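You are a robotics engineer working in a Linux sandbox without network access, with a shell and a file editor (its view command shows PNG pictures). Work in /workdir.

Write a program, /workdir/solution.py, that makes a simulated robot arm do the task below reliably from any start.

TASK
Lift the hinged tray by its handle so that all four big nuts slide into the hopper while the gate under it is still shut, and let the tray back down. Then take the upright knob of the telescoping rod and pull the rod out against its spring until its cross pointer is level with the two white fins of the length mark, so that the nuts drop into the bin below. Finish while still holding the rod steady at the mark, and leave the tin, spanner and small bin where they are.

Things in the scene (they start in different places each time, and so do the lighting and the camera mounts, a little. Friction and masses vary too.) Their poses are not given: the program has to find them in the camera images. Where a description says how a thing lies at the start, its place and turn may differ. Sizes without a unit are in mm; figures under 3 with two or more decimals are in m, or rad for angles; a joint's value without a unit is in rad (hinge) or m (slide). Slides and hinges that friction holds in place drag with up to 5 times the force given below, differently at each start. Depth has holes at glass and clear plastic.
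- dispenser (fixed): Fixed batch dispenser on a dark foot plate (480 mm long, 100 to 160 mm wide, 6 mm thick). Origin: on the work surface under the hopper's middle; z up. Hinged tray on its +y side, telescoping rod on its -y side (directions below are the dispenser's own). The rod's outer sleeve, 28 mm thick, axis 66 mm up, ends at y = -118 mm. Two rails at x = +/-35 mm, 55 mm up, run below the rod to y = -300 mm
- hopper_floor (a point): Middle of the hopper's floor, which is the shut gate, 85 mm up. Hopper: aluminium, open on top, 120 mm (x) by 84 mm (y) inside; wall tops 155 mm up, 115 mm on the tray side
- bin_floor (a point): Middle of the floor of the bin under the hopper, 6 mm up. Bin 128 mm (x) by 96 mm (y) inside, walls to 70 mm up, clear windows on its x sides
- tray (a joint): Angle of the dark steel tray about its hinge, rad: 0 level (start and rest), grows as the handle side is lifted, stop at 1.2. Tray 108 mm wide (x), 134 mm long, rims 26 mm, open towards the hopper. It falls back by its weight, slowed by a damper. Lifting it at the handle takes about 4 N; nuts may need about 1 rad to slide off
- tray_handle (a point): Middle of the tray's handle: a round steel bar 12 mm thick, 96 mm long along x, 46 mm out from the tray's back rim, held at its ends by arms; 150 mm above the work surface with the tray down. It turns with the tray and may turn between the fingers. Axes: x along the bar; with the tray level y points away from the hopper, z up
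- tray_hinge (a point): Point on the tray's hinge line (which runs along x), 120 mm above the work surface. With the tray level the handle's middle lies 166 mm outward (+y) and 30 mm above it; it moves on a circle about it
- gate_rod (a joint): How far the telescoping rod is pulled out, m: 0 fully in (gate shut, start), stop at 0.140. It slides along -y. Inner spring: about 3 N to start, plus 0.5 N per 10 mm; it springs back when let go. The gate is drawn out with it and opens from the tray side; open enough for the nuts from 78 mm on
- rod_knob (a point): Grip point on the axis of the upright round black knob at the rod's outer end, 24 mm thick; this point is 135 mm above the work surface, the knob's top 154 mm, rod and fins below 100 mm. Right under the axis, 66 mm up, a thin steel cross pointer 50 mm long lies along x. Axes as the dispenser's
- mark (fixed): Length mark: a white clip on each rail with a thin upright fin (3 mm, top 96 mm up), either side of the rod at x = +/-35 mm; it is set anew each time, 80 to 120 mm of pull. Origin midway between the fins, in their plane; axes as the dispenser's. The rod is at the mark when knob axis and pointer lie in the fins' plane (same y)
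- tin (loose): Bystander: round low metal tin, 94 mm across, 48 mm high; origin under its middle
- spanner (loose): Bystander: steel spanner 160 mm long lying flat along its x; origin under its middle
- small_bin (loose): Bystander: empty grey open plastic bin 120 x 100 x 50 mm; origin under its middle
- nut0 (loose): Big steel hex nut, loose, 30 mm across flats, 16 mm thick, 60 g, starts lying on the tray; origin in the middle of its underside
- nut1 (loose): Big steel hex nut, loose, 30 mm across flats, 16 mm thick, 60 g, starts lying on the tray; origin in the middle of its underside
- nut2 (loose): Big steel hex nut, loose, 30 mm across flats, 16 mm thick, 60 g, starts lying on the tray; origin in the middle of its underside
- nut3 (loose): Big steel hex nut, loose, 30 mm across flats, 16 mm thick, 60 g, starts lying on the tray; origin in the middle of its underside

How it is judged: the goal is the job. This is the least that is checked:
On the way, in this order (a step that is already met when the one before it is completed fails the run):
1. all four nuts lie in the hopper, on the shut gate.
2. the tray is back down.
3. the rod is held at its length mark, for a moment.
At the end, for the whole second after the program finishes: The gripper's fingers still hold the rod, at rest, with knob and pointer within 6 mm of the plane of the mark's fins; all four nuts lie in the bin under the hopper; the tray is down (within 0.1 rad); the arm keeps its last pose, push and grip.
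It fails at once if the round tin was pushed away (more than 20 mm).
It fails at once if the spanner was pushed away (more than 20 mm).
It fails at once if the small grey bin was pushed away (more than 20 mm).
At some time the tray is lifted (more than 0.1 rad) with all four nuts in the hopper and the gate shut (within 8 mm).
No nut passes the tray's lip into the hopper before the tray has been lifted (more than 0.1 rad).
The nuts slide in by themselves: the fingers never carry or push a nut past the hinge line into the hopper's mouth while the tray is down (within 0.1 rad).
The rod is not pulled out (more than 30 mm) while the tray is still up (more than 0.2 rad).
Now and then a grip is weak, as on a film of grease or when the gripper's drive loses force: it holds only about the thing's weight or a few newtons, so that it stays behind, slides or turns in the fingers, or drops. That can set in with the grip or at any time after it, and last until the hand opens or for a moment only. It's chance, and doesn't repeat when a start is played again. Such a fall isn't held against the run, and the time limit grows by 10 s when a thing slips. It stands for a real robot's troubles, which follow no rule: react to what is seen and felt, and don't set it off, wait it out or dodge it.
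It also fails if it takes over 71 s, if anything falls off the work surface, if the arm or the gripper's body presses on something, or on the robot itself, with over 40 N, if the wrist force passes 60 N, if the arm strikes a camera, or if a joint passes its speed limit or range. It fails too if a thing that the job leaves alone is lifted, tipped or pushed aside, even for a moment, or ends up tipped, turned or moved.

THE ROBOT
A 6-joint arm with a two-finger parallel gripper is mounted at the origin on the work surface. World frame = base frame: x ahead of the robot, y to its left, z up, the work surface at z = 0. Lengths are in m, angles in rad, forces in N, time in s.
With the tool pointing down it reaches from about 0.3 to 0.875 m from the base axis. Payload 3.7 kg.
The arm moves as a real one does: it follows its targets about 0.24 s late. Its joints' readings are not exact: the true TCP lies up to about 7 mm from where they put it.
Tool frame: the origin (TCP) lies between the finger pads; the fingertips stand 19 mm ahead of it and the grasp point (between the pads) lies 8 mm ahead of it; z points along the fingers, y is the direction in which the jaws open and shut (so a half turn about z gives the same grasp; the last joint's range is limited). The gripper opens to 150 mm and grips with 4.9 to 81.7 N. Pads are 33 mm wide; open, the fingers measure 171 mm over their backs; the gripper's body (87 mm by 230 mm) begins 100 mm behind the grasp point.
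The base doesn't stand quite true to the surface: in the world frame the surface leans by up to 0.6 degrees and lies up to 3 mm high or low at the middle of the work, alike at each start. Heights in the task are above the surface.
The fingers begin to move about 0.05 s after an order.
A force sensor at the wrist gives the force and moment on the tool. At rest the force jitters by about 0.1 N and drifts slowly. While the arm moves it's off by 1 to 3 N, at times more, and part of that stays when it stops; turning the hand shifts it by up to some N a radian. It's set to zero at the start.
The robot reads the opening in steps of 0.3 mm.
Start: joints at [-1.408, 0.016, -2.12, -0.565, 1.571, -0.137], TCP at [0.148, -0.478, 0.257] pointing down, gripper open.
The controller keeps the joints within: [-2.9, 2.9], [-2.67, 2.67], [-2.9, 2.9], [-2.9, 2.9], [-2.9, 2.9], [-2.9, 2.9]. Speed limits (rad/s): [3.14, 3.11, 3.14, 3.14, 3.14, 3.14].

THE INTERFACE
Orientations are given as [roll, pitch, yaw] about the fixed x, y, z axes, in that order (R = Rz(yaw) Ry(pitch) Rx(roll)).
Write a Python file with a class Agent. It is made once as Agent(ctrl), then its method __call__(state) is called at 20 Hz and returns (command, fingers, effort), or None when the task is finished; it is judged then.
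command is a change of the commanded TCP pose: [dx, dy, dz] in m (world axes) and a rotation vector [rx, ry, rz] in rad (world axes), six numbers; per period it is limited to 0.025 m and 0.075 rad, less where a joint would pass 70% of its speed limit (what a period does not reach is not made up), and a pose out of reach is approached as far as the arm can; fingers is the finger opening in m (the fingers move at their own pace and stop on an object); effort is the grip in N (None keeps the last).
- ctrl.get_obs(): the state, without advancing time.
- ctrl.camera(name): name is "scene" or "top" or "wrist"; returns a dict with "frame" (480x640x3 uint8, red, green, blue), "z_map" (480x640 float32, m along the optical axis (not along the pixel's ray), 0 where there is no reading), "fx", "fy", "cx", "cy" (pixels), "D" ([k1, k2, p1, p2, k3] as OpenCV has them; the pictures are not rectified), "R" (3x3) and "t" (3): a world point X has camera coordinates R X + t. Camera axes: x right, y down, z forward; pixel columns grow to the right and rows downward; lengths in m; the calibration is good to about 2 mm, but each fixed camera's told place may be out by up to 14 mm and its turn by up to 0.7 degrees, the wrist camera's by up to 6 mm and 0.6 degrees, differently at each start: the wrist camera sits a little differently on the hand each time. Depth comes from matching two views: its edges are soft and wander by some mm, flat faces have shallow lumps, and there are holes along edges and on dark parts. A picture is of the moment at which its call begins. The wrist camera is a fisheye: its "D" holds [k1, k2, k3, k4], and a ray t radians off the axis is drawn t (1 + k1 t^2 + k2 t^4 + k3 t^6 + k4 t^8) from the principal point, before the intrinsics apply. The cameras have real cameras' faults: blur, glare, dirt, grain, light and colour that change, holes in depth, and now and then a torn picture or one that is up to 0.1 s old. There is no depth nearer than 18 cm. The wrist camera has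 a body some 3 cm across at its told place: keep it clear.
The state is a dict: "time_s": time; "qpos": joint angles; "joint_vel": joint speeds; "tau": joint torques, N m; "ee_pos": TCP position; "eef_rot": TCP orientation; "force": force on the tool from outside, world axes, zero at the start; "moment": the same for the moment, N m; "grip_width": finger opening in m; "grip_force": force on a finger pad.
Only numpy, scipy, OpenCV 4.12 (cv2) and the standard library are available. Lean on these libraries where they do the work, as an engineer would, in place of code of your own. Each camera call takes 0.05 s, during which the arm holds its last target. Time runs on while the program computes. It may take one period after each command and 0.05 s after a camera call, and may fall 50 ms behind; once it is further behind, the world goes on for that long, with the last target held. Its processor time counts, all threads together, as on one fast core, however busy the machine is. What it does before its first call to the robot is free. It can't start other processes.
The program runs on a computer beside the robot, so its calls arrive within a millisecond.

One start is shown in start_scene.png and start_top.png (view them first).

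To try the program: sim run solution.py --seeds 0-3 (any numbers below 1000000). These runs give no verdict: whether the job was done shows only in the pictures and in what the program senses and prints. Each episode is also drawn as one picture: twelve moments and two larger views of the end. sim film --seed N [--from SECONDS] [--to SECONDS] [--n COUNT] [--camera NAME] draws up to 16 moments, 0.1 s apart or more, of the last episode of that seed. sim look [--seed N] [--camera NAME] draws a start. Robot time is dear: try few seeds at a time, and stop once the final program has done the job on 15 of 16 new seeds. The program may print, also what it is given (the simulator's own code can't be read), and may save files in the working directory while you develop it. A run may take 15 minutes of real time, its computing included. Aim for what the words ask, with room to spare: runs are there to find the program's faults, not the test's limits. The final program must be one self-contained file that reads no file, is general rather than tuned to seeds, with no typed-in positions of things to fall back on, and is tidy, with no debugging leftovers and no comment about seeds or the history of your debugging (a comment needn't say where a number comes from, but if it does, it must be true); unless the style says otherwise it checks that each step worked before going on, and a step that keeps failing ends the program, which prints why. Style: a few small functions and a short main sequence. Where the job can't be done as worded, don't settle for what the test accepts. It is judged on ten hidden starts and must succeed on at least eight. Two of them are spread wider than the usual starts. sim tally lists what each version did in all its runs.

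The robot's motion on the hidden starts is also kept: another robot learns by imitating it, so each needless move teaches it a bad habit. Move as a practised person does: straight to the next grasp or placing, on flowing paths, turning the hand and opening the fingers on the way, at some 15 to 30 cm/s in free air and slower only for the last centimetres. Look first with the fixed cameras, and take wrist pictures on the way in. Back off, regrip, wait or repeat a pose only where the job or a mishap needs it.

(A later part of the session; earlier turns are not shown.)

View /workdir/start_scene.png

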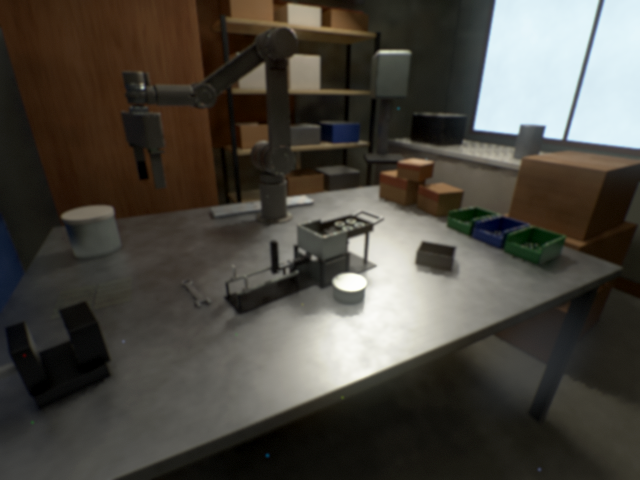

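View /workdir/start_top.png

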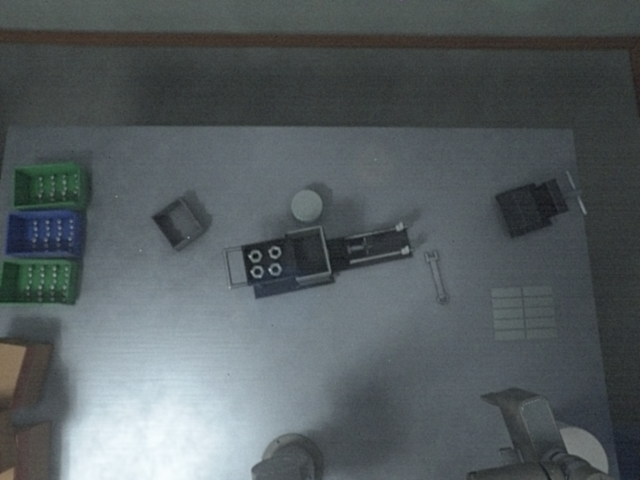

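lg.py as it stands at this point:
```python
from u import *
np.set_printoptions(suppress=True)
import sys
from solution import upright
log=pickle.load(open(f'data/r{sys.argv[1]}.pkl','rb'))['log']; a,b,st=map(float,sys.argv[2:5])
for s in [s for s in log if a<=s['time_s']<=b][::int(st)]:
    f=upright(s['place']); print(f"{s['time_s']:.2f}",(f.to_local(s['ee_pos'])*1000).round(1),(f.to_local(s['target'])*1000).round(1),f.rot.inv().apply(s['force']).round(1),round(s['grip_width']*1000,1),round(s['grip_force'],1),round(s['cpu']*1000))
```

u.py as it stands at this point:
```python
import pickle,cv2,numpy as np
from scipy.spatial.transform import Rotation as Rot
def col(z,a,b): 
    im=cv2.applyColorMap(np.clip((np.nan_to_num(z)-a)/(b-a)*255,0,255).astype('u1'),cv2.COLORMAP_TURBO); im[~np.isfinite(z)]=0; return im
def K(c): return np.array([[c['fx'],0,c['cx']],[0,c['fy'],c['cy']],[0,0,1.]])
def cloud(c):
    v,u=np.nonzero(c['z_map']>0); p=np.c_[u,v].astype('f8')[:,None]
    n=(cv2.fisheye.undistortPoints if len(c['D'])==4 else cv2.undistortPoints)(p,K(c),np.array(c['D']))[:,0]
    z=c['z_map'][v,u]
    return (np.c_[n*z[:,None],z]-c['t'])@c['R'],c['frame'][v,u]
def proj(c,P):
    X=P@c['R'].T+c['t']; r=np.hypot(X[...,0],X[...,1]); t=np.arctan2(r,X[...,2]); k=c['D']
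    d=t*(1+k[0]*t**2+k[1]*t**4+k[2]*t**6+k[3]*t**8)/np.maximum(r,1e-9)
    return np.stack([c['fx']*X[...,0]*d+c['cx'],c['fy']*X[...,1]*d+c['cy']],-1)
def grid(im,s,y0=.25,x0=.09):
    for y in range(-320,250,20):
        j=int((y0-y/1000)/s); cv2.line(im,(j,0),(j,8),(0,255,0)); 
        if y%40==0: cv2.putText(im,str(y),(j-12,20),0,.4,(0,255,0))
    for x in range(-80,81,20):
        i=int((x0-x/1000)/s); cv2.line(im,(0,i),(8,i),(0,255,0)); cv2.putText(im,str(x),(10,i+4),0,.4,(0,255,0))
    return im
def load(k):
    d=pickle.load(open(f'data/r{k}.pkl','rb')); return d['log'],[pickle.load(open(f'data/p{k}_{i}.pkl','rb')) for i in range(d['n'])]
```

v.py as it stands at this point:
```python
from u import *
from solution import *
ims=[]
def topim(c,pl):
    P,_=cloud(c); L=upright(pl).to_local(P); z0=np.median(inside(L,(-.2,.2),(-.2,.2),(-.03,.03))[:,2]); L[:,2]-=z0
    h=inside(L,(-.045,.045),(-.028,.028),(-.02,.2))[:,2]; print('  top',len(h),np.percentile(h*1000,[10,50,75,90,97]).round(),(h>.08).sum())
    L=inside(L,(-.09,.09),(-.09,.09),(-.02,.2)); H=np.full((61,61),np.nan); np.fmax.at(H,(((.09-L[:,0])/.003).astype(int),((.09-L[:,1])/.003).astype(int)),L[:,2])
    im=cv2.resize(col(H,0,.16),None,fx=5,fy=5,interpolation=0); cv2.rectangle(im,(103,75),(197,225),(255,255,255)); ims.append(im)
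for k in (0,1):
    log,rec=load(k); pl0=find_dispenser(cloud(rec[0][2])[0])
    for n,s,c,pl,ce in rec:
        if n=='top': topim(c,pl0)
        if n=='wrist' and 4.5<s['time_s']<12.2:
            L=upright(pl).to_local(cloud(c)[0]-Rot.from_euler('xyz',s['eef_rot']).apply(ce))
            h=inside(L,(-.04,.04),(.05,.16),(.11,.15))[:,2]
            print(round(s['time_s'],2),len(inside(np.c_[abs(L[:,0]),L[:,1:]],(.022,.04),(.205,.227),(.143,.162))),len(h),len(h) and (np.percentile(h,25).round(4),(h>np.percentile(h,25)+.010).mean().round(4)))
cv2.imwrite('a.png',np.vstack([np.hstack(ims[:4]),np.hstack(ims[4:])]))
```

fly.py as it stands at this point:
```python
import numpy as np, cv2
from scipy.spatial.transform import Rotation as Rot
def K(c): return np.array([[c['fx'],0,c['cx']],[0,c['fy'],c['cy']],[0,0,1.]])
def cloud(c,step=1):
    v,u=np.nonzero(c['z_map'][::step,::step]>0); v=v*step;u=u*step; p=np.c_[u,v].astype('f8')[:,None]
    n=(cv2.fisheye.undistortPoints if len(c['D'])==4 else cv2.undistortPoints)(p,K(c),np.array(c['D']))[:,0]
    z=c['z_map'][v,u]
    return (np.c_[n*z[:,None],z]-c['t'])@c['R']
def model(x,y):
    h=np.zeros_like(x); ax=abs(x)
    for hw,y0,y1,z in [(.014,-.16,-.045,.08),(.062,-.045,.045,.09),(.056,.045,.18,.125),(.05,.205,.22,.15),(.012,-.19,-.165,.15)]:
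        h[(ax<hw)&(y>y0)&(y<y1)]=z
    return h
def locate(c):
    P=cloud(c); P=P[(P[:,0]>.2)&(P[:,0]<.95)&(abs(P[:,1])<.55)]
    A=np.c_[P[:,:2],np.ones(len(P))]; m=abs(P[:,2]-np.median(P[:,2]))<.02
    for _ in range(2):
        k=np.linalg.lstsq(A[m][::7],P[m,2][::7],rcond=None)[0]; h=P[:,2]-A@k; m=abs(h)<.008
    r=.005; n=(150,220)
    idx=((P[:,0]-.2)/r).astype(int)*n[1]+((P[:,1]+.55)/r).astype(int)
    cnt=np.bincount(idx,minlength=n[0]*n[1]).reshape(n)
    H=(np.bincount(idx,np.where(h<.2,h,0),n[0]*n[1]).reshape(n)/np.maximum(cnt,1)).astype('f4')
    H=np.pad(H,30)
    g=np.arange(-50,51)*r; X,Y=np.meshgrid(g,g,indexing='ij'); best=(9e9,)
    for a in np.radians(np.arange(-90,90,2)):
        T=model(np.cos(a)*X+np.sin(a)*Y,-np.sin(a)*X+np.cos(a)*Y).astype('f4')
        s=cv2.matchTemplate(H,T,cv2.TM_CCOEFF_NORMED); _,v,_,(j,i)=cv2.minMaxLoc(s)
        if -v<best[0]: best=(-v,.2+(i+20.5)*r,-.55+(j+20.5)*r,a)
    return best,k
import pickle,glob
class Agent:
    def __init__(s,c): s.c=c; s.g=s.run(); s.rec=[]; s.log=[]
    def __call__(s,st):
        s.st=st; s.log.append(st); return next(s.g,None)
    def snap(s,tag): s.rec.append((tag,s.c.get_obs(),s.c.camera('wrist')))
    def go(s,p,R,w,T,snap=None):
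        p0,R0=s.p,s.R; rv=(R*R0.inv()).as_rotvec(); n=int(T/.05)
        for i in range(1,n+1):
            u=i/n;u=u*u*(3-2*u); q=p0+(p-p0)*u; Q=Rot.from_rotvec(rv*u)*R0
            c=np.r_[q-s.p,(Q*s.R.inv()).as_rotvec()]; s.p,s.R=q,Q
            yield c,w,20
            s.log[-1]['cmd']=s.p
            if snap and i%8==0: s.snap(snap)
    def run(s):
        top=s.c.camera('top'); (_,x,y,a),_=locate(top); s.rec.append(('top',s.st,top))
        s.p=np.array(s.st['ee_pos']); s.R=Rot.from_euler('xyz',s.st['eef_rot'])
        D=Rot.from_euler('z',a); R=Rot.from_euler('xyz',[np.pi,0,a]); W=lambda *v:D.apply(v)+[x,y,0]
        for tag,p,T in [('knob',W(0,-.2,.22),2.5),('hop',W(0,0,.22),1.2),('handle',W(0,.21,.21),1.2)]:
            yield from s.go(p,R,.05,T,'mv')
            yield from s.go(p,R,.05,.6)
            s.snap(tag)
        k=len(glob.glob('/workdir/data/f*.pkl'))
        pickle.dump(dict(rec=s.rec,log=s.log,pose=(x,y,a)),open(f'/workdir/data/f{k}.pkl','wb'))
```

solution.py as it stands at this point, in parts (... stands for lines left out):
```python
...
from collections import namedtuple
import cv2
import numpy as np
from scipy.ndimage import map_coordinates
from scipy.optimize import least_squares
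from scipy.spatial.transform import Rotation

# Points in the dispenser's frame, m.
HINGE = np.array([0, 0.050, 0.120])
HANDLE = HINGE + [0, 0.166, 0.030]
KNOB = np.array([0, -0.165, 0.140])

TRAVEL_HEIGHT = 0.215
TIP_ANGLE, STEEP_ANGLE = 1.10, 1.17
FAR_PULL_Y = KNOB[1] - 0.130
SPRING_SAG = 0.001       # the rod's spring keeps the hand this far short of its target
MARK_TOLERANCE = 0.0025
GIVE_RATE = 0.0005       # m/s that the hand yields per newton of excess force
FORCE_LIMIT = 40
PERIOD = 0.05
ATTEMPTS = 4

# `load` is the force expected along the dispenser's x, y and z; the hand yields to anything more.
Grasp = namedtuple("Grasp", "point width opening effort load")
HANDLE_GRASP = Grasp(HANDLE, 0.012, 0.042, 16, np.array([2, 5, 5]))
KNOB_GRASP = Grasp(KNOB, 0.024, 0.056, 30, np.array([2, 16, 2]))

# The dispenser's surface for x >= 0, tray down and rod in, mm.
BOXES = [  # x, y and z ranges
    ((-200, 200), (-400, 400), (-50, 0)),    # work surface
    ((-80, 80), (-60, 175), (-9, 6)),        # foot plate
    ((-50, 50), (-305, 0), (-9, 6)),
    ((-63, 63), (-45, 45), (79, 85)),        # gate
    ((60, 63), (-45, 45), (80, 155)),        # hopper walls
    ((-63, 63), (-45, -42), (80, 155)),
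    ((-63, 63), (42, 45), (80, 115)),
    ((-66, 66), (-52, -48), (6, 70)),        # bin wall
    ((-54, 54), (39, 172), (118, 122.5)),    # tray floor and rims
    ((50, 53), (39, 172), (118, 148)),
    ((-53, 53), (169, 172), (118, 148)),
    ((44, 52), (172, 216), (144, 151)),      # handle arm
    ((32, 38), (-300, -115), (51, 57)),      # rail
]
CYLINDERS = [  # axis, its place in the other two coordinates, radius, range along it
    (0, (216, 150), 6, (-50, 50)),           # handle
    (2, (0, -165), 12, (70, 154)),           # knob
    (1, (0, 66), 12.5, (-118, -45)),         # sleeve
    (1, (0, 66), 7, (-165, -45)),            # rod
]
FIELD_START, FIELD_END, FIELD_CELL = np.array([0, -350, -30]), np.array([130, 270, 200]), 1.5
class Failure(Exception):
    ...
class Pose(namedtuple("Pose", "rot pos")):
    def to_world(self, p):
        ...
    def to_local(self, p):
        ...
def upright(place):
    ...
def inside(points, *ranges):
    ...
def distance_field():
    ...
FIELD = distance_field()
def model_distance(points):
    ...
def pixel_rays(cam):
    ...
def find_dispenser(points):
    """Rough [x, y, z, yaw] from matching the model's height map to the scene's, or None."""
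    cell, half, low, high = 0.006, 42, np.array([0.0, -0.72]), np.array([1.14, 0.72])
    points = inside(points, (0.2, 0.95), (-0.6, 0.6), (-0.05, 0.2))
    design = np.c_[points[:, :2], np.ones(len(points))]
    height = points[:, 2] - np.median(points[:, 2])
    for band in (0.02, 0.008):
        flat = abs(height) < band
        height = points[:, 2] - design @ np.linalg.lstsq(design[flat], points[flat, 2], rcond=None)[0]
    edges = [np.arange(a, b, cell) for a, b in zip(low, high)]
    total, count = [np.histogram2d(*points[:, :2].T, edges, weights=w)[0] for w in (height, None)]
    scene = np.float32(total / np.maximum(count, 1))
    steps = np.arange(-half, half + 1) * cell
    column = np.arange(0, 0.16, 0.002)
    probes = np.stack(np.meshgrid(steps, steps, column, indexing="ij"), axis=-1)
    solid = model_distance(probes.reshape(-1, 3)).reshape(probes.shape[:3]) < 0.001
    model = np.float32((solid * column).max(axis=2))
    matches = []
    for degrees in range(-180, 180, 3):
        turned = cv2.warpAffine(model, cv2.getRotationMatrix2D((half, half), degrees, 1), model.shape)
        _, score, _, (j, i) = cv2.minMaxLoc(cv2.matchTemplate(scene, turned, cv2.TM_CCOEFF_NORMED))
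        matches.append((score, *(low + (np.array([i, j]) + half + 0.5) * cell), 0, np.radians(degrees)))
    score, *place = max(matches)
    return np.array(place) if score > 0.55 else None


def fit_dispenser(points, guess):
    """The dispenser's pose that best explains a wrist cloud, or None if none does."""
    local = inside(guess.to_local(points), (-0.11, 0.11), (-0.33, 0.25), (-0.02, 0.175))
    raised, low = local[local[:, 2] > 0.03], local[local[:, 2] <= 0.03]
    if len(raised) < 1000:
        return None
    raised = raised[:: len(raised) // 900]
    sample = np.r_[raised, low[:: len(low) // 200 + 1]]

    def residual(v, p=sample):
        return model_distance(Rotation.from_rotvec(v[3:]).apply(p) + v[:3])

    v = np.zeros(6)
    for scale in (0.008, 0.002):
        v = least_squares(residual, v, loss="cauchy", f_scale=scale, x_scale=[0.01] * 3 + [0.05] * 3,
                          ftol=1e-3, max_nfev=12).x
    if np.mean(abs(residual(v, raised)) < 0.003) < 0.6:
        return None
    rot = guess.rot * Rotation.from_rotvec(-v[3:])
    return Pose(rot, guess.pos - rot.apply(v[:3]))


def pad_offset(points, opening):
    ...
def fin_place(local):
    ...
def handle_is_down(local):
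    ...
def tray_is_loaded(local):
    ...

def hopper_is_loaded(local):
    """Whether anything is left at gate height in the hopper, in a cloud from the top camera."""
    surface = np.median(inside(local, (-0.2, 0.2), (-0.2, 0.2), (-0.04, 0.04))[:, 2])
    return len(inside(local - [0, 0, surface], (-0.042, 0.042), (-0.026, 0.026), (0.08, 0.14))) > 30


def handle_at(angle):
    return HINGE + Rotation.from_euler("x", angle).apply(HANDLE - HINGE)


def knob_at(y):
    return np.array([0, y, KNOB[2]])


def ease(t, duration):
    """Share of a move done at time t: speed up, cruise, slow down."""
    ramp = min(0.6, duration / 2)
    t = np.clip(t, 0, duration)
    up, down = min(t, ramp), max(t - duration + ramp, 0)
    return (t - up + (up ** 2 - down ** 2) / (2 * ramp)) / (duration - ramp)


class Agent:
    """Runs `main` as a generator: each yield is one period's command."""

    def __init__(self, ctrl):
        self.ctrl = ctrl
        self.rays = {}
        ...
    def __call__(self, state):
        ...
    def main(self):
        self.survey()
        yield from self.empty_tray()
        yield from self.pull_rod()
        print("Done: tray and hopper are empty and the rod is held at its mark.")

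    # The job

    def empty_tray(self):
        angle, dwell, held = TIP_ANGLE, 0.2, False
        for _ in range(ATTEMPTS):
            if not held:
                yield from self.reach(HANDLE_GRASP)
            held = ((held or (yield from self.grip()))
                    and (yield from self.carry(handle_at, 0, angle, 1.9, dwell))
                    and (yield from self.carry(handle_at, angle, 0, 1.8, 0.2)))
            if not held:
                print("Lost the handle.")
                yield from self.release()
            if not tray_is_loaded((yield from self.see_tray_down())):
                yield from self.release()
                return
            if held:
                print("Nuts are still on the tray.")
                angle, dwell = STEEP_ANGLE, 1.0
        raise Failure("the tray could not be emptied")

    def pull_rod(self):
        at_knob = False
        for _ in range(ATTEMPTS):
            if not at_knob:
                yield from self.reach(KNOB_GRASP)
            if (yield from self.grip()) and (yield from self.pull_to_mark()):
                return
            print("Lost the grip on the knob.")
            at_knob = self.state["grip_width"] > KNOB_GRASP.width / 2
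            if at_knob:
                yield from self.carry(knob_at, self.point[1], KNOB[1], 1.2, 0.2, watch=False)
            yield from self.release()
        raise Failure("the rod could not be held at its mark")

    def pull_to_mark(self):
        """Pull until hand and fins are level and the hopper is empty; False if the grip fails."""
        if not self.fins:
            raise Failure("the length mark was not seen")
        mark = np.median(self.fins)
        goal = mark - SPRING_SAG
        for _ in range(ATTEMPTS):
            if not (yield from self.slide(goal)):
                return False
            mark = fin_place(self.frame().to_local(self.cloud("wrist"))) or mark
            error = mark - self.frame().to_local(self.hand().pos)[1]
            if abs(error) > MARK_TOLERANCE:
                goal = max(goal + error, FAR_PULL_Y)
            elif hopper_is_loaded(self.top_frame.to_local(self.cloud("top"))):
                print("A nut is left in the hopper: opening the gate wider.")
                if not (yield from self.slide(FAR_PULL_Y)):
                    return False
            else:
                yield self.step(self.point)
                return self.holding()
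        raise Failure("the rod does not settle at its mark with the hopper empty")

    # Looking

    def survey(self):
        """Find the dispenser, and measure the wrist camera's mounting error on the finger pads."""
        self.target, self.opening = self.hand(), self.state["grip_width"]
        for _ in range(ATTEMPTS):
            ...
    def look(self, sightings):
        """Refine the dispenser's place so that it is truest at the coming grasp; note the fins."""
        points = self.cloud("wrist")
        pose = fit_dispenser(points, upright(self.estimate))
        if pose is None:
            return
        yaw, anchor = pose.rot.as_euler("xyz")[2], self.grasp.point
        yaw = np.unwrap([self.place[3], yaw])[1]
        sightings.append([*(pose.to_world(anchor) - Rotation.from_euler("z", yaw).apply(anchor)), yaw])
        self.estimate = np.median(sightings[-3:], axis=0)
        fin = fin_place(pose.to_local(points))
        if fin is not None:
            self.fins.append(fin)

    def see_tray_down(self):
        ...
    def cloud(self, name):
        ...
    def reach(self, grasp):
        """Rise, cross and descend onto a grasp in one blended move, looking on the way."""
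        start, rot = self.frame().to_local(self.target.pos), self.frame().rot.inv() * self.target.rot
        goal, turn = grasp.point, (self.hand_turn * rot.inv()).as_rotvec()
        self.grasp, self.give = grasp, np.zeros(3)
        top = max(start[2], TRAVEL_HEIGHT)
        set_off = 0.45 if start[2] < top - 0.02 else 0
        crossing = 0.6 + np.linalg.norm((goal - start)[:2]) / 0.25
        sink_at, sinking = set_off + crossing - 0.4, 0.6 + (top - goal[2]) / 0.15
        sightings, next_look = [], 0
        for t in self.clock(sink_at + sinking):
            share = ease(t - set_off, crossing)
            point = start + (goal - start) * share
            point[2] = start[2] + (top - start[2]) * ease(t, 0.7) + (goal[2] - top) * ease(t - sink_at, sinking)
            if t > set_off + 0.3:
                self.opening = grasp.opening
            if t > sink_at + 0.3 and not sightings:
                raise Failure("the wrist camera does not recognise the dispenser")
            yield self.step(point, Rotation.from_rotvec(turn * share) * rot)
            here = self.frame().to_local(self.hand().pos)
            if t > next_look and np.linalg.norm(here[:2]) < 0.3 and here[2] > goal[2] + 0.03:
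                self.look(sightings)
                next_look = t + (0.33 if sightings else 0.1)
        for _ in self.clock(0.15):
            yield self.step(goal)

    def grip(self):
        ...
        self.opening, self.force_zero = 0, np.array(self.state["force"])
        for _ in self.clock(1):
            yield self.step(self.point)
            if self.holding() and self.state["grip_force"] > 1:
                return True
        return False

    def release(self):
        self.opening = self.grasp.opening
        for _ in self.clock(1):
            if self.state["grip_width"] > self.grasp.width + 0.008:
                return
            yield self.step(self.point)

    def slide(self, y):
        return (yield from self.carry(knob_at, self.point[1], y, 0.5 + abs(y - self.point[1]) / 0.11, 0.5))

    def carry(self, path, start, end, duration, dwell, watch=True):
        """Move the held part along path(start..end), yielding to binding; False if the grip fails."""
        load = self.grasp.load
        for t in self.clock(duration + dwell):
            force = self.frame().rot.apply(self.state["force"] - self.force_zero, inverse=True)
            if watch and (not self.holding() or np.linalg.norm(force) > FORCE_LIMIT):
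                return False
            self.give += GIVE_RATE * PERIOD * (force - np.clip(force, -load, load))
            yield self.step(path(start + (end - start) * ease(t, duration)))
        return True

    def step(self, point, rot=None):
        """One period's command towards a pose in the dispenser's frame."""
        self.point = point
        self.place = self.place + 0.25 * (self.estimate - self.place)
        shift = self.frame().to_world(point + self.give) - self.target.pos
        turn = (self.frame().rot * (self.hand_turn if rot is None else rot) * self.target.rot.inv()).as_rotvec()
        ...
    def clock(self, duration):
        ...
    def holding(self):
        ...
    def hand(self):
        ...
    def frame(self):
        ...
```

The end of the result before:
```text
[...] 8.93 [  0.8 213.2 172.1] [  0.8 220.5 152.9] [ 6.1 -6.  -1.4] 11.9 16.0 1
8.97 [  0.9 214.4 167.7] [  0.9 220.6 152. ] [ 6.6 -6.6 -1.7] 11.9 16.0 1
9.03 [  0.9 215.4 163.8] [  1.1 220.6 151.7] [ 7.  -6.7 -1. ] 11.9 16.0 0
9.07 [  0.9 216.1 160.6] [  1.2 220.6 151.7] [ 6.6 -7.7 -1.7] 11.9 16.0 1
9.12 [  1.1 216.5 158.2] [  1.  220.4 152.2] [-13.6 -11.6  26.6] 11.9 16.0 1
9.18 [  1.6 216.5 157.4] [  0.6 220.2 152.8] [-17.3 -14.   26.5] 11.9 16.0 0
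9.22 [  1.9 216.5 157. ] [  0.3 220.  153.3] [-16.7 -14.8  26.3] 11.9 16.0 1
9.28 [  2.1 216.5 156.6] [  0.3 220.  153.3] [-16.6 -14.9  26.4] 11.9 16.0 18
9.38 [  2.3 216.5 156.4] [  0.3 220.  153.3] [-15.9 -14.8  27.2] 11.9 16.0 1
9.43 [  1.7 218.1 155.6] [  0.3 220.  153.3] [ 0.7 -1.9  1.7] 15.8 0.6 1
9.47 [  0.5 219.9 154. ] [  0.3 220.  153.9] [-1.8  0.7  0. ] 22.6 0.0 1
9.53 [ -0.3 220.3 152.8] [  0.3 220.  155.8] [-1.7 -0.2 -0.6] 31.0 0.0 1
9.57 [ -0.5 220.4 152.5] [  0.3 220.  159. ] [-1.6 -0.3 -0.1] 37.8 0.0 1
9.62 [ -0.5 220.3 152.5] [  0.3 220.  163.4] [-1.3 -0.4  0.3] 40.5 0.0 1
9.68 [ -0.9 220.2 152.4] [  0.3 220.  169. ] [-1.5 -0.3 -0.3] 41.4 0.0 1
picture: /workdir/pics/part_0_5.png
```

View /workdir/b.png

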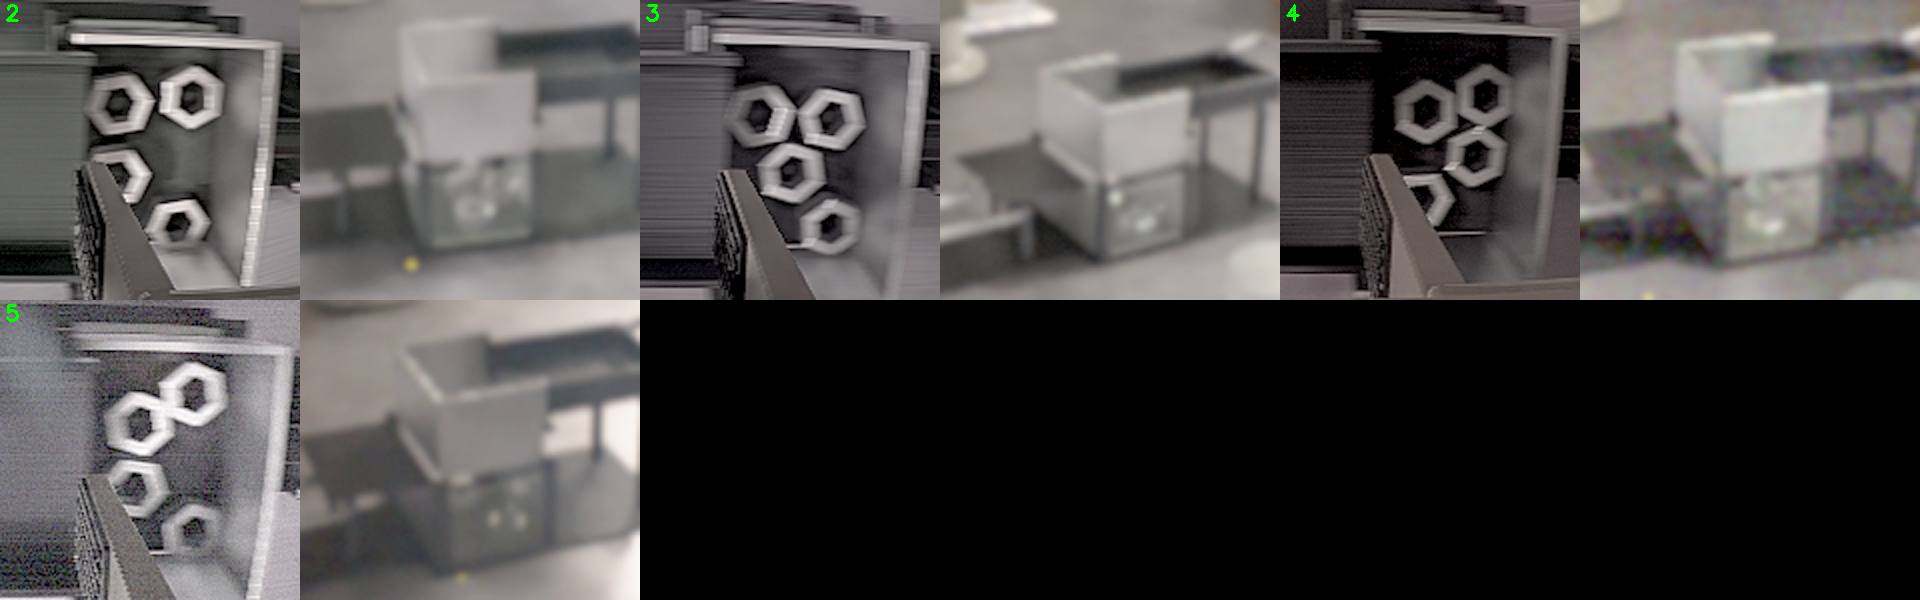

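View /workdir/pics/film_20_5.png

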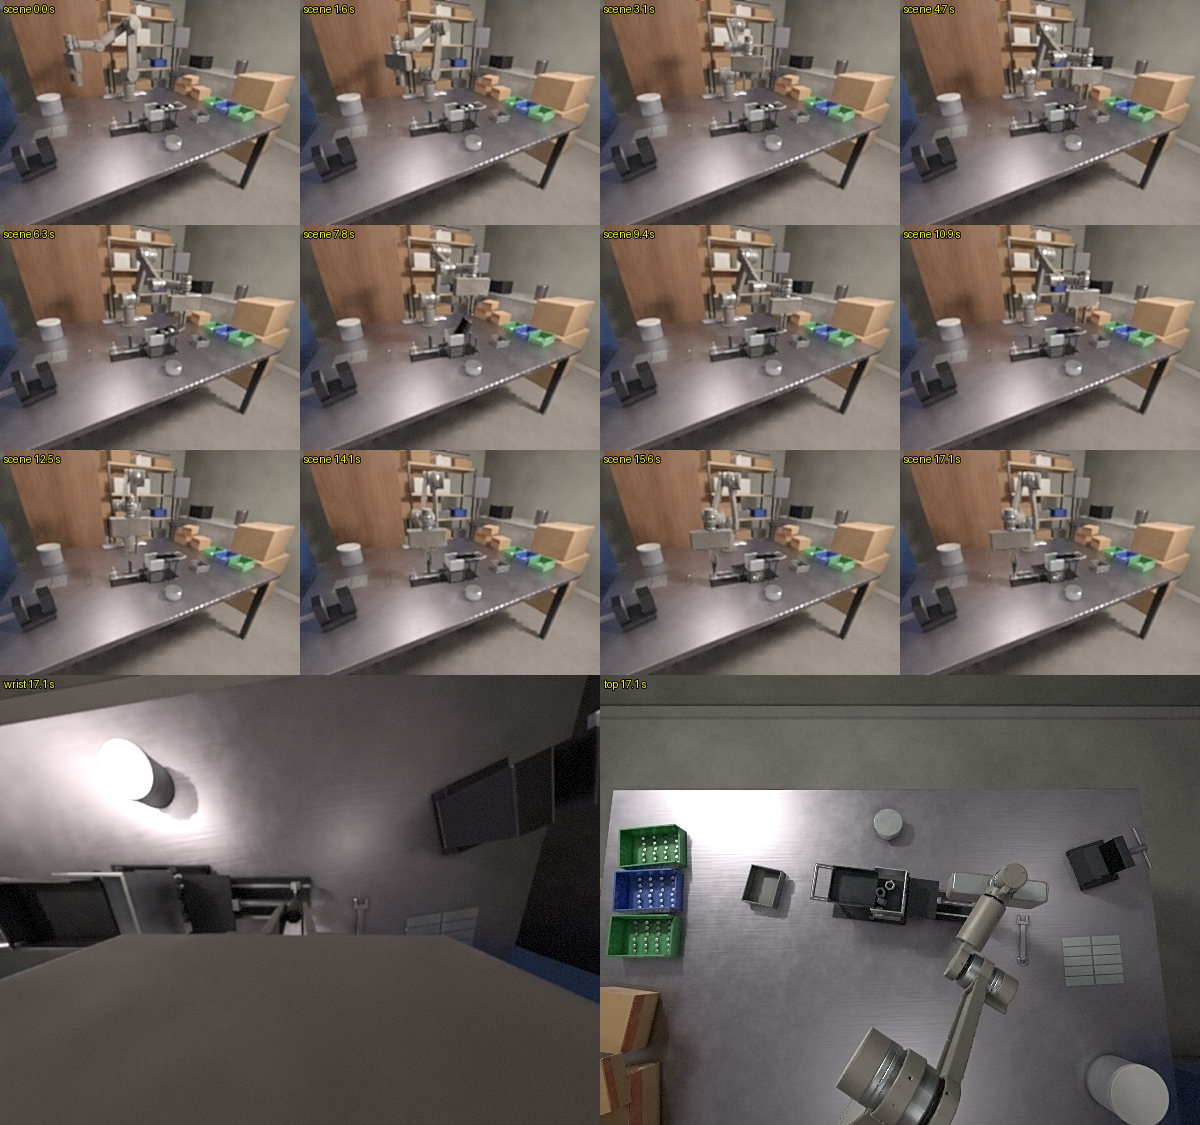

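```bash
cd /workdir; python3 - <<'E'
s=open('solution.py').read()
def rep(a,b):
    global s
    assert s.count(a)==1,a
    s=s.replace(a,b)
rep('''TIP_ANGLE, STEEP_ANGLE = 1.10, 1.17
''','''TIP_ANGLE, STEEP_ANGLE = 1.10, 1.17
LET_GO_ANGLE = 0.06      # the damper sets the tray down from here
''')
rep("along the dispenser's x, y and z; the hand yields to anything more.","along the held part's x, y and z; the hand yields to anything more.")
rep("0.042, 16, np.array([2, 5, 5])","0.042, 18, np.array([2, 3, 12])")
rep('''    return HINGE + Rotation.from_euler("x", angle).apply(HANDLE - HINGE)''','''    rot = Rotation.from_euler("x", angle)
    return Pose(rot, HINGE + rot.apply(HANDLE - HINGE))''')
rep("    return np.array([0, y, KNOB[2]])","    return Pose(Rotation.identity(), np.array([0, y, KNOB[2]]))")
a=s.index("        angle, dwell, held = "); b=s.index('        raise Failure("the tray could not')
s=s[:a]+'''        angle, dwell = TIP_ANGLE, 0.2
        for _ in range(ATTEMPTS):
            yield from self.reach(HANDLE_GRASP)
            held = ((yield from self.grip())
                    and (yield from self.carry(handle_at, 0, angle, 1.9, dwell))
                    and (yield from self.carry(handle_at, angle, LET_GO_ANGLE, 1.7, 0.15)))
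            if not held:
                print("Lost the grip on the handle.")
            yield from self.release()
            if not tray_is_loaded((yield from self.see_tray_down())):
                return
            if held:
                print("Nuts are still on the tray: tipping it further.")
                angle, dwell = STEEP_ANGLE, 1.0
'''+s[b:]
rep('''            force = self.frame().rot.apply(self.state["force"] - self.force_zero, inverse=True)
''','''            part = path(start + (end - start) * ease(t, duration))
            force = (self.frame().rot * part.rot).apply(self.state["force"] - self.force_zero, inverse=True)
''')
rep('''(force - np.clip(force, -load, load))
            yield self.step(path(start + (end - start) * ease(t, duration)))''','''part.rot.apply(force - np.clip(force, -load, load))
            yield self.step(part.pos)''')
open('solution.py','w').write(s)
w=open('wrap.txt').read()
w=w.replace("        s.log.append(","""        if r is not None:
            a=s.a; c,o,e=r; z=a.frame().to_local(st['ee_pos'])
            if not hasattr(s,'f1'): s.f1=s.f2=0
            if s.f1==0 and a.grasp is HANDLE_GRASP and o==0 and z[2]>ZDROP: s.f1=1
            if s.f1==1:
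                if o>0: s.f1=2
                else: e=5; o=0.02 if st['time_s']<getattr(s,'t1',1e9) else 0; s.t1=min(getattr(s,'t1',1e9),st['time_s']+.35)
            if s.f2==0 and a.grasp is KNOB_GRASP and o==0 and z[1]<-.22: s.f2=1
            if s.f2==1:
                if o>0: s.f2=2
                else: o=0.04 if z[1]<-.2 else 0
            r=(c,o,e)
        s.log.append(""")
open('wrapf.txt','w').write(w+"\nZDROP=0.18\n")
E
cat solution.py wrapf.txt > devf.py; sim run devf.py --seeds 7; echo "ZDROP=0.275" >> devf.py;  sim run devf.py --seeds 8; python3 lg.py 6 5 26 5; python3 lg.py 7 6 11 3
```

```text
seed 7: ran (23.32 s, 0.12 s of it while the program computed)
  peaks (forces smoothed over 0.04 s; joint_speed as a share of its limit): {'wrist_N': 18.11, 'joint_speed': 0.2}
  printed:
    Lost the grip on the handle.
    Lost the grip on the knob.
    Done: tray and hopper are empty and the rod is held at its mark.
    log 6 end 21.88
seed 7 drawn, picture: /workdir/pics/film_21_7.png
1 run
seed 8: ran (14.46 s, 0.11 s of it while the program computed)
  peaks (forces smoothed over 0.04 s; joint_speed as a share of its limit): {'wrist_N': 18.99, 'joint_speed': 0.24}
  printed:
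    Lost the grip on the handle.
    Stopped: the tray does not come down
    log 7 end 13.01
seed 8 drawn, picture: /workdir/pics/film_22_8.png
1 run
5.03 [ -0.6 215.1 186.3] [  0.  216.  156.9] [-0.9  0.9  0.2] 42.0 0.0 1
5.28 [ -0.2 215.3 162. ] [  0. 216. 150.] [-0.7 -0.4 -0.7] 42.0 0.0 1
5.53 [  0.2 215.5 152.8] [ -0. 216. 150.] [-1.   0.6  0.2] 42.0 0.0 1
5.78 [  0.3 215.7 151.6] [ -0.  215.9 150.3] [-3.2  0.3  3. ] 11.6 18.2 1
6.03 [  0.3 215.7 151.6] [ -0.1 213.8 160.5] [-2.   0.7  2.9] 11.6 18.0 0
6.28 [  0.2 214.1 159.3] [  0.7 206.  184.5] [ 7.2  5.5 -3. ] 11.6 18.1 1
6.53 [  0.1 207.9 180.9] [  1.3 189.3 215.6] [ 3.7  7.6 -3.1] 11.9 18.0 2
6.78 [  0.2 191.8 209.8] [  1.3 180.8 227. ] [-1.2  0.9 -1.8] 23.8 1.3 18
7.28 [  1.1 180.7 226.8] [  1.1 185.9 227. ] [-0.6  0.5  0.2] 42.0 0.0 1
7.53 [  1.6 185.  229.1] [  0.3 208.5 223.9] [-0.9 -0.3  0.3] 42.0 0.0 42
7.83 [  0.3 204.3 224.4] [  0.  216.  206.2] [-0.4  0.6 -0.8] 42.0 0.0 1
8.12 [  0.8 214.8 204.9] [  0.  216.  170.3] [-1.3  1.1  0.7] 42.0 0.0 1
8.43 [  0.1 215.1 171.1] [  0.  216.  151.4] [-1.4  1.2 -0.4] 42.0 0.0 1
8.68 [  0.1 215.3 155.2] [ -0. 216. 150.] [-0.8  0.3 -0.4] 42.0 0.0 2
8.93 [  0.3 215.6 151.9] [ -0. 216. 150.] [-0.9  0.3 -0.2] 31.0 0.0 1
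9.18 [  0.3 215.9 151.5] [  0.  215.5 152.6] [-1.5  1.   1.8] 11.6 18.0 1
9.43 [  0.2 215.7 152.8] [  0.3 211.6 168.5] [ 7.4  4.4 -3.3] 11.6 18.0 2
9.68 [  0.1 212.6 166.5] [  1.  200.3 197.2] [ 6.1  6.6 -2.7] 11.9 18.1 1
9.93 [  0.  203.4 192.5] [  1.4 181.  227.1] [ 2.2  6.8 -1.8] 11.9 18.0 1
10.18 [ -0.2 186.9 222. ] [  1.3 156.1 252.5] [-3.5 10.2  1.4] 11.9 18.1 1
10.43 [ -0.3 163.6 248.3] [  1.  127.7 271.7] [-6.4 10.6  5.8] 11.9 17.9 1
10.68 [ -0.6 137.4 269. ] [ -0.2 107.7 281.3] [-14.7  10.2   9.4] 11.9 17.9 1
10.93 [ -0.8 115.4 280.4] [ -1.2 101.1 284.4] [-7.8  6.8  5.9] 11.9 17.9 1
11.18 [ -1.1 105.4 284.7] [ -1.5 101.6 284.7] [-3.6  4.7  4.3] 11.9 18.0 1
11.43 [ -1.1 103.2 285.6] [ -1.5 112.9 281.4] [-2.3  4.6  5.6] 11.9 18.0 1
11.68 [ -1.  110.8 282.8] [ -1.5 138.4 269.3] [-1.5  0.3  5.4] 11.6 18.0 1
11.93 [ -0.7 134.2 270.9] [ -1.4 169.9 245.6] [ 3.5 -0.6  2.8] 11.6 18.0 1
12.18 [ -0.5 164.2 248.4] [ -1.1 195.1 214.8] [ 3.9 -0.3  0.7] 11.6 18.0 1
12.43 [ -0.1 190.3 219.2] [ -0.8 210.7 184. ] [ 4.3 -1.9 -0.3] 11.6 18.0 1
12.68 [  0.2 206.7 189.3] [ -0.2 216.3 166.6] [ 6.4 -1.2 -0.7] 11.6 18.0 2
12.93 [  0.4 213.4 169.9] [  0.4 217.  163.7] [ 5.3 -2.7 -1.2] 11.6 18.0 1
13.18 [ -0.7 216.7 163.6] [  0.5 217.  164.3] [-0.9  0.3 -0.4] 22.6 0.0 23
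13.47 [ -0.3 217.  164.3] [  0.5 217.  182.6] [-0.6  0.2 -0.7] 42.0 0.0 1
13.78 [  0.6 216.6 188.1] [  0.5 212.3 212.9] [-0.3  0.   0. ] 42.0 0.0 1
14.07 [  1.5 208.4 212.8] [  0.4 174.8 215. ] [-1.3 -0.   0.4] 51.9 0.0 1
14.32 [  0.5 177.2 214.6] [  0.4 105.6 215. ] [-2.   0.8 -0.8] 56.0 0.0 35
14.62 [  1.3 112.9 215.7] [  0.3  42.  215. ] [-0.9  1.  -1.8] 56.0 0.0 1
14.93 [  1.7  39.4 215.9] [  0.2 -33.  215. ] [-1.9  1.7  3.6] 56.0 0.0 1
15.22 [  1.9 -35.2 216.2] [   0.1 -106.9  215. ] [0.9 0.5 0.4] 56.0 0.0 1
15.53 [   1.6 -107.4  217. ] [   0.  -154.2  211.3] [-2.1  0.3 -0.4] 56.0 0.0 1
15.82 [   1.5 -152.2  211.7] [   0.  -165.   187.4] [-0.3 -1.  -0.6] 56.0 0.0 1
16.07 [   1.3 -162.8  190.6] [  -0.  -165.   153.3] [-1.4 -0.5  0.2] 56.0 0.0 22
16.38 [   0.5 -164.6  158.6] [  -0.  -165.   140.8] [-1.4  0.2 -0.7] 56.0 0.0 1
16.62 [   0.2 -165.2  144.2] [   0. -165.  140.] [-0.9  0.5 -0.4] 56.0 0.0 1
16.88 [   0.4 -165.5  141.7] [   0. -165.  140.] [-0.7 -0.  -0.1] 37.0 0.0 1
17.12 [   0.4 -164.8  141.4] [  -0.2 -169.2  140.3] [-4.6  3.7  5.3] 23.5 30.0 0
17.38 [   0.3 -168.8  141.4] [  -0.3 -186.3  140.5] [3.7 4.1 0.5] 23.5 30.0 1
17.62 [   0.3 -184.3  141.4] [  -0.2 -215.5  140.5] [0.7 5.2 1.3] 23.5 30.0 1
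17.88 [   0.1 -210.4  141.3] [  -0.2 -239.1  140.6] [-3.5  7.   3. ] 23.5 30.0 0
18.12 [  -0.1 -234.   141.2] [  -0.3 -248.3  140.9] [-3.3  7.4  3.4] 34.3 3.7 2
18.38 [  -0.2 -244.5  141.1] [  -0.3 -238.1  140.9] [0.  7.2 0.1] 39.9 3.5 0
18.62 [   0.  -238.9  140.8] [  -0.3 -213.4  140.9] [0.6 5.2 0.6] 39.9 2.7 0
18.88 [   0.1 -216.7  140.9] [  -0.2 -183.6  141. ] [2.9 4.3 0.2] 39.9 2.1 1
19.12 [   0.  -188.8  141.1] [  -0.1 -167.6  141. ] [ 4.4  4.6 -2.2] 36.1 1.6 1
19.38 [   0.1 -171.5  141.2] [   0.2 -165.   140.9] [ 2.9  3.1 -2.4] 23.5 30.0 1
19.62 [   0.1 -166.8  141.2] [   0.2 -165.   140.8] [ 0.5  1.9 -1. ] 27.4 1.1 1
19.88 [   0.1 -166.5  141.4] [   0.2 -165.   140.8] [-0.7  0.5 -0.2] 30.4 0.1 0
20.12 [   0.1 -165.1  141.4] [   0.2 -171.6  140.9] [-3.6  2.9  2.3] 23.5 30.0 1
20.38 [  -0.  -170.7  141.4] [   0.3 -191.3  140.6] [  5.5   5.  -10.8] 23.5 30.0 0
20.62 [  -0.1 -188.8  141.3] [   0.4 -221.2  140.1] [-4.2  4.7 -2.3] 23.5 30.0 1
20.88 [  -0.2 -215.9  141.2] [  -0.2 -242.3  140.3] [-9.5  6.8  3.9] 23.5 30.0 1
21.12 [  -0.4 -237.2  141.1] [  -0.5 -250.1  140.4] [-2.1  8.3 -2.3] 23.5 30.0 0
21.38 [  -0.5 -246.7  141.1] [  -0.5 -250.2  140.2] [-0.1  8.3 -4.2] 23.5 30.0 1
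21.62 [  -0.5 -248.5  141.2] [  -0.5 -250.2  140.1] [-1.3  8.2 -2.5] 23.5 30.0 1
6.01 [  0.2 215.4 151.4] [ -0.  215.8 151.2] [-0.5 -2.   4.1] 11.6 18.0 1
6.16 [  0.2 215.4 151.4] [ -0.  214.5 157.3] [-0.6 -1.8  4.3] 11.6 18.0 1
6.31 [  0.1 215.1 152.7] [  0.3 211.6 168.5] [11.5  0.9 -4.4] 11.6 18.0 1
6.46 [  0.1 213.8 159.3] [  0.9 205.9 184.5] [11.3  2.3 -5. ] 11.6 18.0 1
6.61 [  0.  210.9 170.7] [  1.4 196.6 203.4] [ 9.7  4.1 -3.9] 11.6 18.0 1
6.76 [  0.  205.5 186.4] [  1.6 184.9 221.3] [ 6.1  7.1 -3.2] 11.6 18.0 0
6.91 [  0.  197.4 204.1] [  1.6 171.2 237.7] [ 1.2  8.2 -0.9] 11.6 18.0 1
7.06 [ -0.  186.7 221.7] [  1.6 155.6 252.3] [-0.7 10.2  0.1] 11.6 18.0 1
7.21 [  0.1 173.6 238.2] [  1.4 138.5 265. ] [-5.1 10.3  4.4] 11.6 18.1 0
7.36 [  0.2 158.4 253. ] [  1.  122.3 274.2] [-6.1 10.9  4.8] 11.6 18.1 1
7.51 [  0.1 142.4 265.7] [  0.4 110.5 280.2] [-8.1 11.8 12.2] 11.6 18.0 1
7.66 [  0.  127.6 275. ] [ -0.2 103.3 283.6] [-8.1 10.8 10.6] 11.6 18.0 1
7.81 [  0.4 113.  280.1] [ -0.3 101.2 284.5] [3.7 2.6 2.2] 18.5 1.2 3
8.01 [  0.  103.2 283.5] [ -0.3 101.2 284.5] [2.3 0.6 0.2] 37.8 0.2 21
8.31 [ -0.3 101.  284.8] [ -0.3 101.2 284.5] [ 2.7  0.8 -0.9] 42.0 0.5 22
8.61 [ -0.4 100.7 285.1] [ -0.3 101.2 284.5] [ 2.3  0.9 -0.8] 42.0 0.4 14
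8.91 [ -0.4 100.6 285.2] [ -0.3 101.2 284.5] [ 2.1  0.7 -1. ] 42.0 0.4 18
9.21 [ -0.4 100.6 285.2] [ -0.3 101.2 284.5] [ 2.1  0.9 -1. ] 42.0 0.4 20
9.51 [ -0.4 100.6 285.2] [ -0.3 101.2 284.5] [ 2.2  0.9 -0.8] 42.0 0.4 18
9.81 [ -0.4 100.6 285.2] [ -0.3 101.2 284.5] [ 2.3  0.9 -0.9] 42.0 0.4 13
10.11 [ -0.4 100.6 285.2] [ -0.3 101.2 284.5] [ 2.1  1.1 -0.9] 42.0 0.4 19
10.41 [ -0.4 100.6 285.2] [ -0.3 101.2 284.5] [ 2.2  0.9 -1. ] 42.0 0.4 19
10.71 [ -0.4 100.6 285.2] [ -0.3 101.2 284.5] [ 2.1  0.9 -1. ] 42.0 0.4 18
```

```bash
cd /workdir; python3 - <<'E'
s=open('solution.py').read()
def rep(a,b):
    global s
    assert s.count(a)==1,a
    s=s.replace(a,b)
a=s.index("TIP_ANGLE, STEEP"); b=s.index("# The dispenser's surface")
s=s[:a]+'''TIP_ANGLE, STEEP_ANGLE = 1.10, 1.17
LET_GO_ANGLE = 0.06      # the damper sets the tray down from here
CLEAR_ANGLE = 0.35       # below this the bar cannot lean on an open finger
WIDE_PULL = 0.130
SPRING_SAG = 0.001       # the rod's spring keeps the hand this far short of its target
MARK_TOLERANCE = 0.0025
GIVE_RATE = 0.0005       # m/s that the hand yields per newton of excess force
FORCE_LIMIT = 40
PERIOD = 0.05
ATTEMPTS = 4

'''+s[b:]
a=s.index("def handle_at"); b=s.index("def ease")
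s=s[:a]+'''def handle_at(angle):
    rot = Rotation.from_euler("x", angle)
    return Pose(rot, HINGE + rot.apply(HANDLE - HINGE))


def knob_at(pull):
    return Pose(Rotation.identity(), KNOB - [0, pull, 0])


# `path` gives the part's pose for a value of its joint, which is moved at `speed`.
# `load` is the force expected along the part's x, y and z; the hand yields to anything more.
Grasp = namedtuple("Grasp", "path speed width opening effort load")
HANDLE_GRASP = Grasp(handle_at, 0.8, 0.012, 0.042, 18, np.array([2, 3, 12]))
KNOB_GRASP = Grasp(knob_at, 0.11, 0.024, 0.056, 30, np.array([2, 16, 2]))


'''+s[b:]
a=s.index("    def empty_tray"); b=s.index("    # Looking")
s=s[:a]+'''    def empty_tray(self):
        angle, dwell = TIP_ANGLE, 0.2
        for _ in range(ATTEMPTS):
            yield from self.reach(HANDLE_GRASP)
            held = ((yield from self.grip())
                    and (yield from self.carry(angle, dwell))
                    and (yield from self.carry(LET_GO_ANGLE, 0.1)))
            yield from self.release()
            if not held:
                print("Lost the grip on the handle.")
                if self.joint > CLEAR_ANGLE:
                    yield from self.carry(CLEAR_ANGLE, 0, watch=False)
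            if not tray_is_loaded((yield from self.see_tray_down())):
                return
            if held:
                print("Nuts are still on the tray: tipping it further.")
                angle, dwell = STEEP_ANGLE, 1.0
        raise Failure("the tray could not be emptied")

    def pull_rod(self):
        at_knob = False
        for _ in range(ATTEMPTS):
            if not at_knob:
                yield from self.reach(KNOB_GRASP)
            if (yield from self.grip()) and (yield from self.pull_to_mark()):
                return
            print("Lost the grip on the knob.")
            at_knob = self.state["grip_width"] > KNOB_GRASP.width - 0.002
            if at_knob:
                yield from self.carry(0, 0.2, watch=False)
            yield from self.release()
        raise Failure("the rod could not be held at its mark")

    def pull_to_mark(self):
        """Pull until hand and fins are level and the hopper is empty; False if the grip fails."""
        if not self.fins:
            raise Failure("the length mark was not seen")
        mark = np.median(self.fins)
        pull = KNOB[1] - mark + SPRING_SAG
        for _ in range(ATTEMPTS):
            if not (yield from self.carry(pull, 0.5)):
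                return False
            mark = fin_place(self.frame().to_local(self.cloud("wrist"))) or mark
            short = self.frame().to_local(self.hand().pos)[1] - mark
            if abs(short) > MARK_TOLERANCE:
                pull = min(pull + short, WIDE_PULL)
            elif hopper_is_loaded(self.top_frame.to_local(self.cloud("top"))):
                print("A nut is left in the hopper: opening the gate wider.")
                if not (yield from self.carry(WIDE_PULL, 0.5)):
                    return False
            else:
                self.state = self.ctrl.get_obs()
                return self.holding() and self.state["grip_force"] > KNOB_GRASP.effort / 2
        raise Failure("the rod does not settle at its mark with the hopper empty")

'''+s[b:]
rep('self.grasp.point','self.grasp.path(0).pos')
rep('goal, turn = grasp.point,','goal, turn = grasp.path(0).pos,')
rep('self.grasp, self.give = grasp, np.zeros(3)','self.grasp, self.joint, self.give = grasp, 0, np.zeros(3)')
a=s.index("    def release"); b=s.index("    def step")
s=s[:a]+'''    def release(self):
        self.opening = self.grasp.opening
        for t in self.clock(1):
            yield self.step(self.point)
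            if t > 0.12 and self.state["grip_width"] > self.opening - 0.015:
                return

    def carry(self, end, dwell, watch=True):
        """Move the held part's joint to `end`, yielding where it binds; False if the grip fails."""
        start, load = self.joint, self.grasp.load
        duration = 0.5 + abs(end - start) / self.grasp.speed
        for t in self.clock(duration + dwell):
            self.joint = start + (end - start) * ease(t, duration)
            part = self.grasp.path(self.joint)
            force = (self.frame().rot * part.rot).apply(self.state["force"] - self.force_zero, inverse=True)
            if watch and (not self.holding() or np.linalg.norm(force) > FORCE_LIMIT):
                return False
            self.give += GIVE_RATE * PERIOD * part.rot.apply(force - np.clip(force, -load, load))
            yield self.step(part.pos)
        return True

'''+s[b:]
open('solution.py','w').write(s)
E
cat solution.py wrapf.txt > devf.py; echo "ZDROP=0.275" >> devf.py;  sim run devf.py --seeds 8;  python3 lg.py 8 7.4 12 4
cat > v.py <<'E'
from u import *
import solution as S, inspect
src=inspect.getsource(S.fit_dispenser).replace("    if np.mean(abs","    Q.append((np.mean(abs(residual(v, raised)) < 0.003)))\n    if np.mean(abs"); S.Q=[]; exec(src,S.__dict__)
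src=inspect.getsource(S.find_dispenser).replace("return np.array(place) if score > 0.55 else None","return score, max(m[0] for m in matches if abs(m[4]-place[3])>.6)"); exec(src,S.__dict__)
for k in range(9):
    log,rec=load(k); S.Q.clear()
    for n,s,c,pl,ce in rec[2:-3]:
        if n=='wrist' and s['grip_width']>.04 and s['ee_pos'][2]>.17: S.fit_dispenser(cloud(c)[0],S.upright(pl))
    print(k,np.round(S.find_dispenser(cloud(rec[0][2])[0]),2),np.round(S.Q,2))
E
python3 v.py
```

```text
seed 8: ran (19.57 s, 0.12 s of it while the program computed)
  peaks (forces smoothed over 0.04 s; joint_speed as a share of its limit): {'wrist_N': 18.76, 'joint_speed': 0.24}
  printed:
    Lost the grip on the handle.
    Lost the grip on the knob.
    Done: tray and hopper are empty and the rod is held at its mark.
    log 8 end 18.02
seed 8 drawn, picture: /workdir/pics/film_23_8.png
1 run
7.42 [  0.2 151.6 259.4] [  0.6 117.2 277.9] [-8.6 12.   7.9] 11.6 18.0 0
7.62 [  0.  130.6 273.8] [ -0.2 105.4 283.6] [-7.6  9.8 10.4] 11.6 18.0 1
7.82 [  0.3 112.  281. ] [ -0.4 102.1 285.2] [4.2 2.2 1.5] 18.5 1.0 1
8.02 [ -0.1 103.6 284.2] [ -0.4 103.3 284.8] [ 2.4  0.7 -0. ] 37.8 0.2 1
8.22 [ -0.3 102.5 285.1] [ -0.4 112.8 281.6] [ 2.4  0.  -0.4] 42.0 0.2 0
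8.42 [ -0.9 108.2 283.6] [ -0.4 131.2 273.4] [ 2.4  0.2 -0.3] 42.0 0.1 1
8.62 [ -0.5 123.6 277.1] [ -0.4 155.6 257.9] [ 2.1 -0.1  1.9] 42.0 0.0 1
8.82 [  0.4 145.8 265.1] [ -0.4 177.6 237.9] [ 3.2  0.9 -1.1] 42.0 0.0 1
9.02 [ -0.  168.  246.5] [ -0.4 191.4 220.8] [ 3.1 -0.1  0.5] 42.0 0.0 1
9.22 [ -0.3 184.5 228.5] [ -0.4 197.9 210.8] [ 2.2  0.3 -1. ] 42.0 0.0 1
9.42 [ -0.4 193.8 216.1] [ -0.4 199.2 208.7] [ 2.4 -0.  -1.1] 42.0 0.0 10
9.77 [ -0.1 197.7 210.2] [ -0.4 186.1 210.3] [ 2.7 -0.   0.2] 42.0 0.0 0
9.97 [ -0.6 190.4 209.3] [ -0.3 147.1 214. ] [2.5 0.1 0.1] 45.9 0.0 30
10.22 [  0.2 160.4 213.6] [ -0.3  99.2 215. ] [2.5 0.7 0.1] 56.0 0.0 1
10.47 [  0.5 107.1 215.9] [ -0.2  36.7 215. ] [ 1.8  1.9 -1.2] 56.0 0.0 1
10.67 [  0.6  57.6 216.1] [ -0.1 -24.8 215. ] [3.1 2.1 0.8] 56.0 0.0 24
10.92 [  0.6  -3.2 216.2] [ -0.1 -75.8 215. ] [ 0.8  0.4 -0.2] 56.0 0.0 0
11.17 [  0.5 -66.  217.3] [  -0.  -130.6  215. ] [ 2.7  0.5 -0.2] 56.0 0.0 1
11.37 [  -0.2 -111.6  217.7] [  -0.  -159.9  207.7] [ 2.3 -2.  -0.4] 56.0 0.0 28
11.62 [   0.6 -148.6  213.2] [  -0.  -165.   190.6] [3.  0.2 0.5] 56.0 0.0 1
11.87 [   0.4 -162.3  194.3] [  -0.  -165.   160.5] [1.9 0.1 0.6] 56.0 0.0 0
0 [0.87 0.74] [0.78 0.81 0.84 0.85 0.84 0.81 0.8  0.86 0.82 0.84 0.82 0.81 0.85 0.85
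 0.88]
1 [0.88 0.76] [0.84 0.83 0.87 0.87 0.86 0.83 0.81 0.81 0.85 0.84 0.84 0.82 0.81 0.88
 0.9  0.9 ]
2 [0.85 0.71] [0.81 0.83 0.85 0.86 0.86 0.82 0.8  0.8  0.86 0.84 0.84 0.82 0.83 0.86
 0.87 0.88]
3 [0.88 0.74] [0.79 0.82 0.83 0.85 0.85 0.8  0.79 0.78 0.83 0.84 0.82 0.81 0.81 0.84
 0.85 0.87]
4 [0.86 0.74] [0.83 0.84 0.84 0.83 0.85 0.8  0.78 0.78 0.8  0.84 0.81 0.81 0.82 0.88
 0.87 0.88]
5 [0.86 0.72] [0.79 0.84 0.83 0.85 0.84 0.82 0.8  0.8  0.86 0.84 0.83 0.82 0.82 0.86
 0.87 0.9 ]
6 [0.85 0.74] [0.8  0.83 0.85 0.84 0.85 0.81 0.8  0.8  0.74 0.8  0.81 0.83 0.84 0.83
 0.85 0.84 0.86 0.84 0.84 0.87 0.86 0.86]
7 [0.86 0.75] [0.76 0.8  0.81 0.84 0.83 0.78 0.78 0.77 0.61 0.61 0.61 0.6  0.61 0.61
 0.62 0.64 0.61 0.62 0.59 0.62 0.61 0.63 0.6  0.62 0.62 0.62 0.59 0.61
 0.61 0.64 0.59 0.59 0.61 0.64 0.58 0.59 0.6  0.62 0.58 0.62 0.61 0.58
 0.63 0.59 0.63 0.59 0.61 0.63 0.61 0.6  0.62 0.62 0.61 0.61 0.62 0.58
 0.63]
8 [0.86 0.75] [0.76 0.81 0.82 0.84 0.83 0.79 0.81 0.8  0.76 0.82 0.83 0.82 0.83 0.82
 0.8  0.82 0.84]
```

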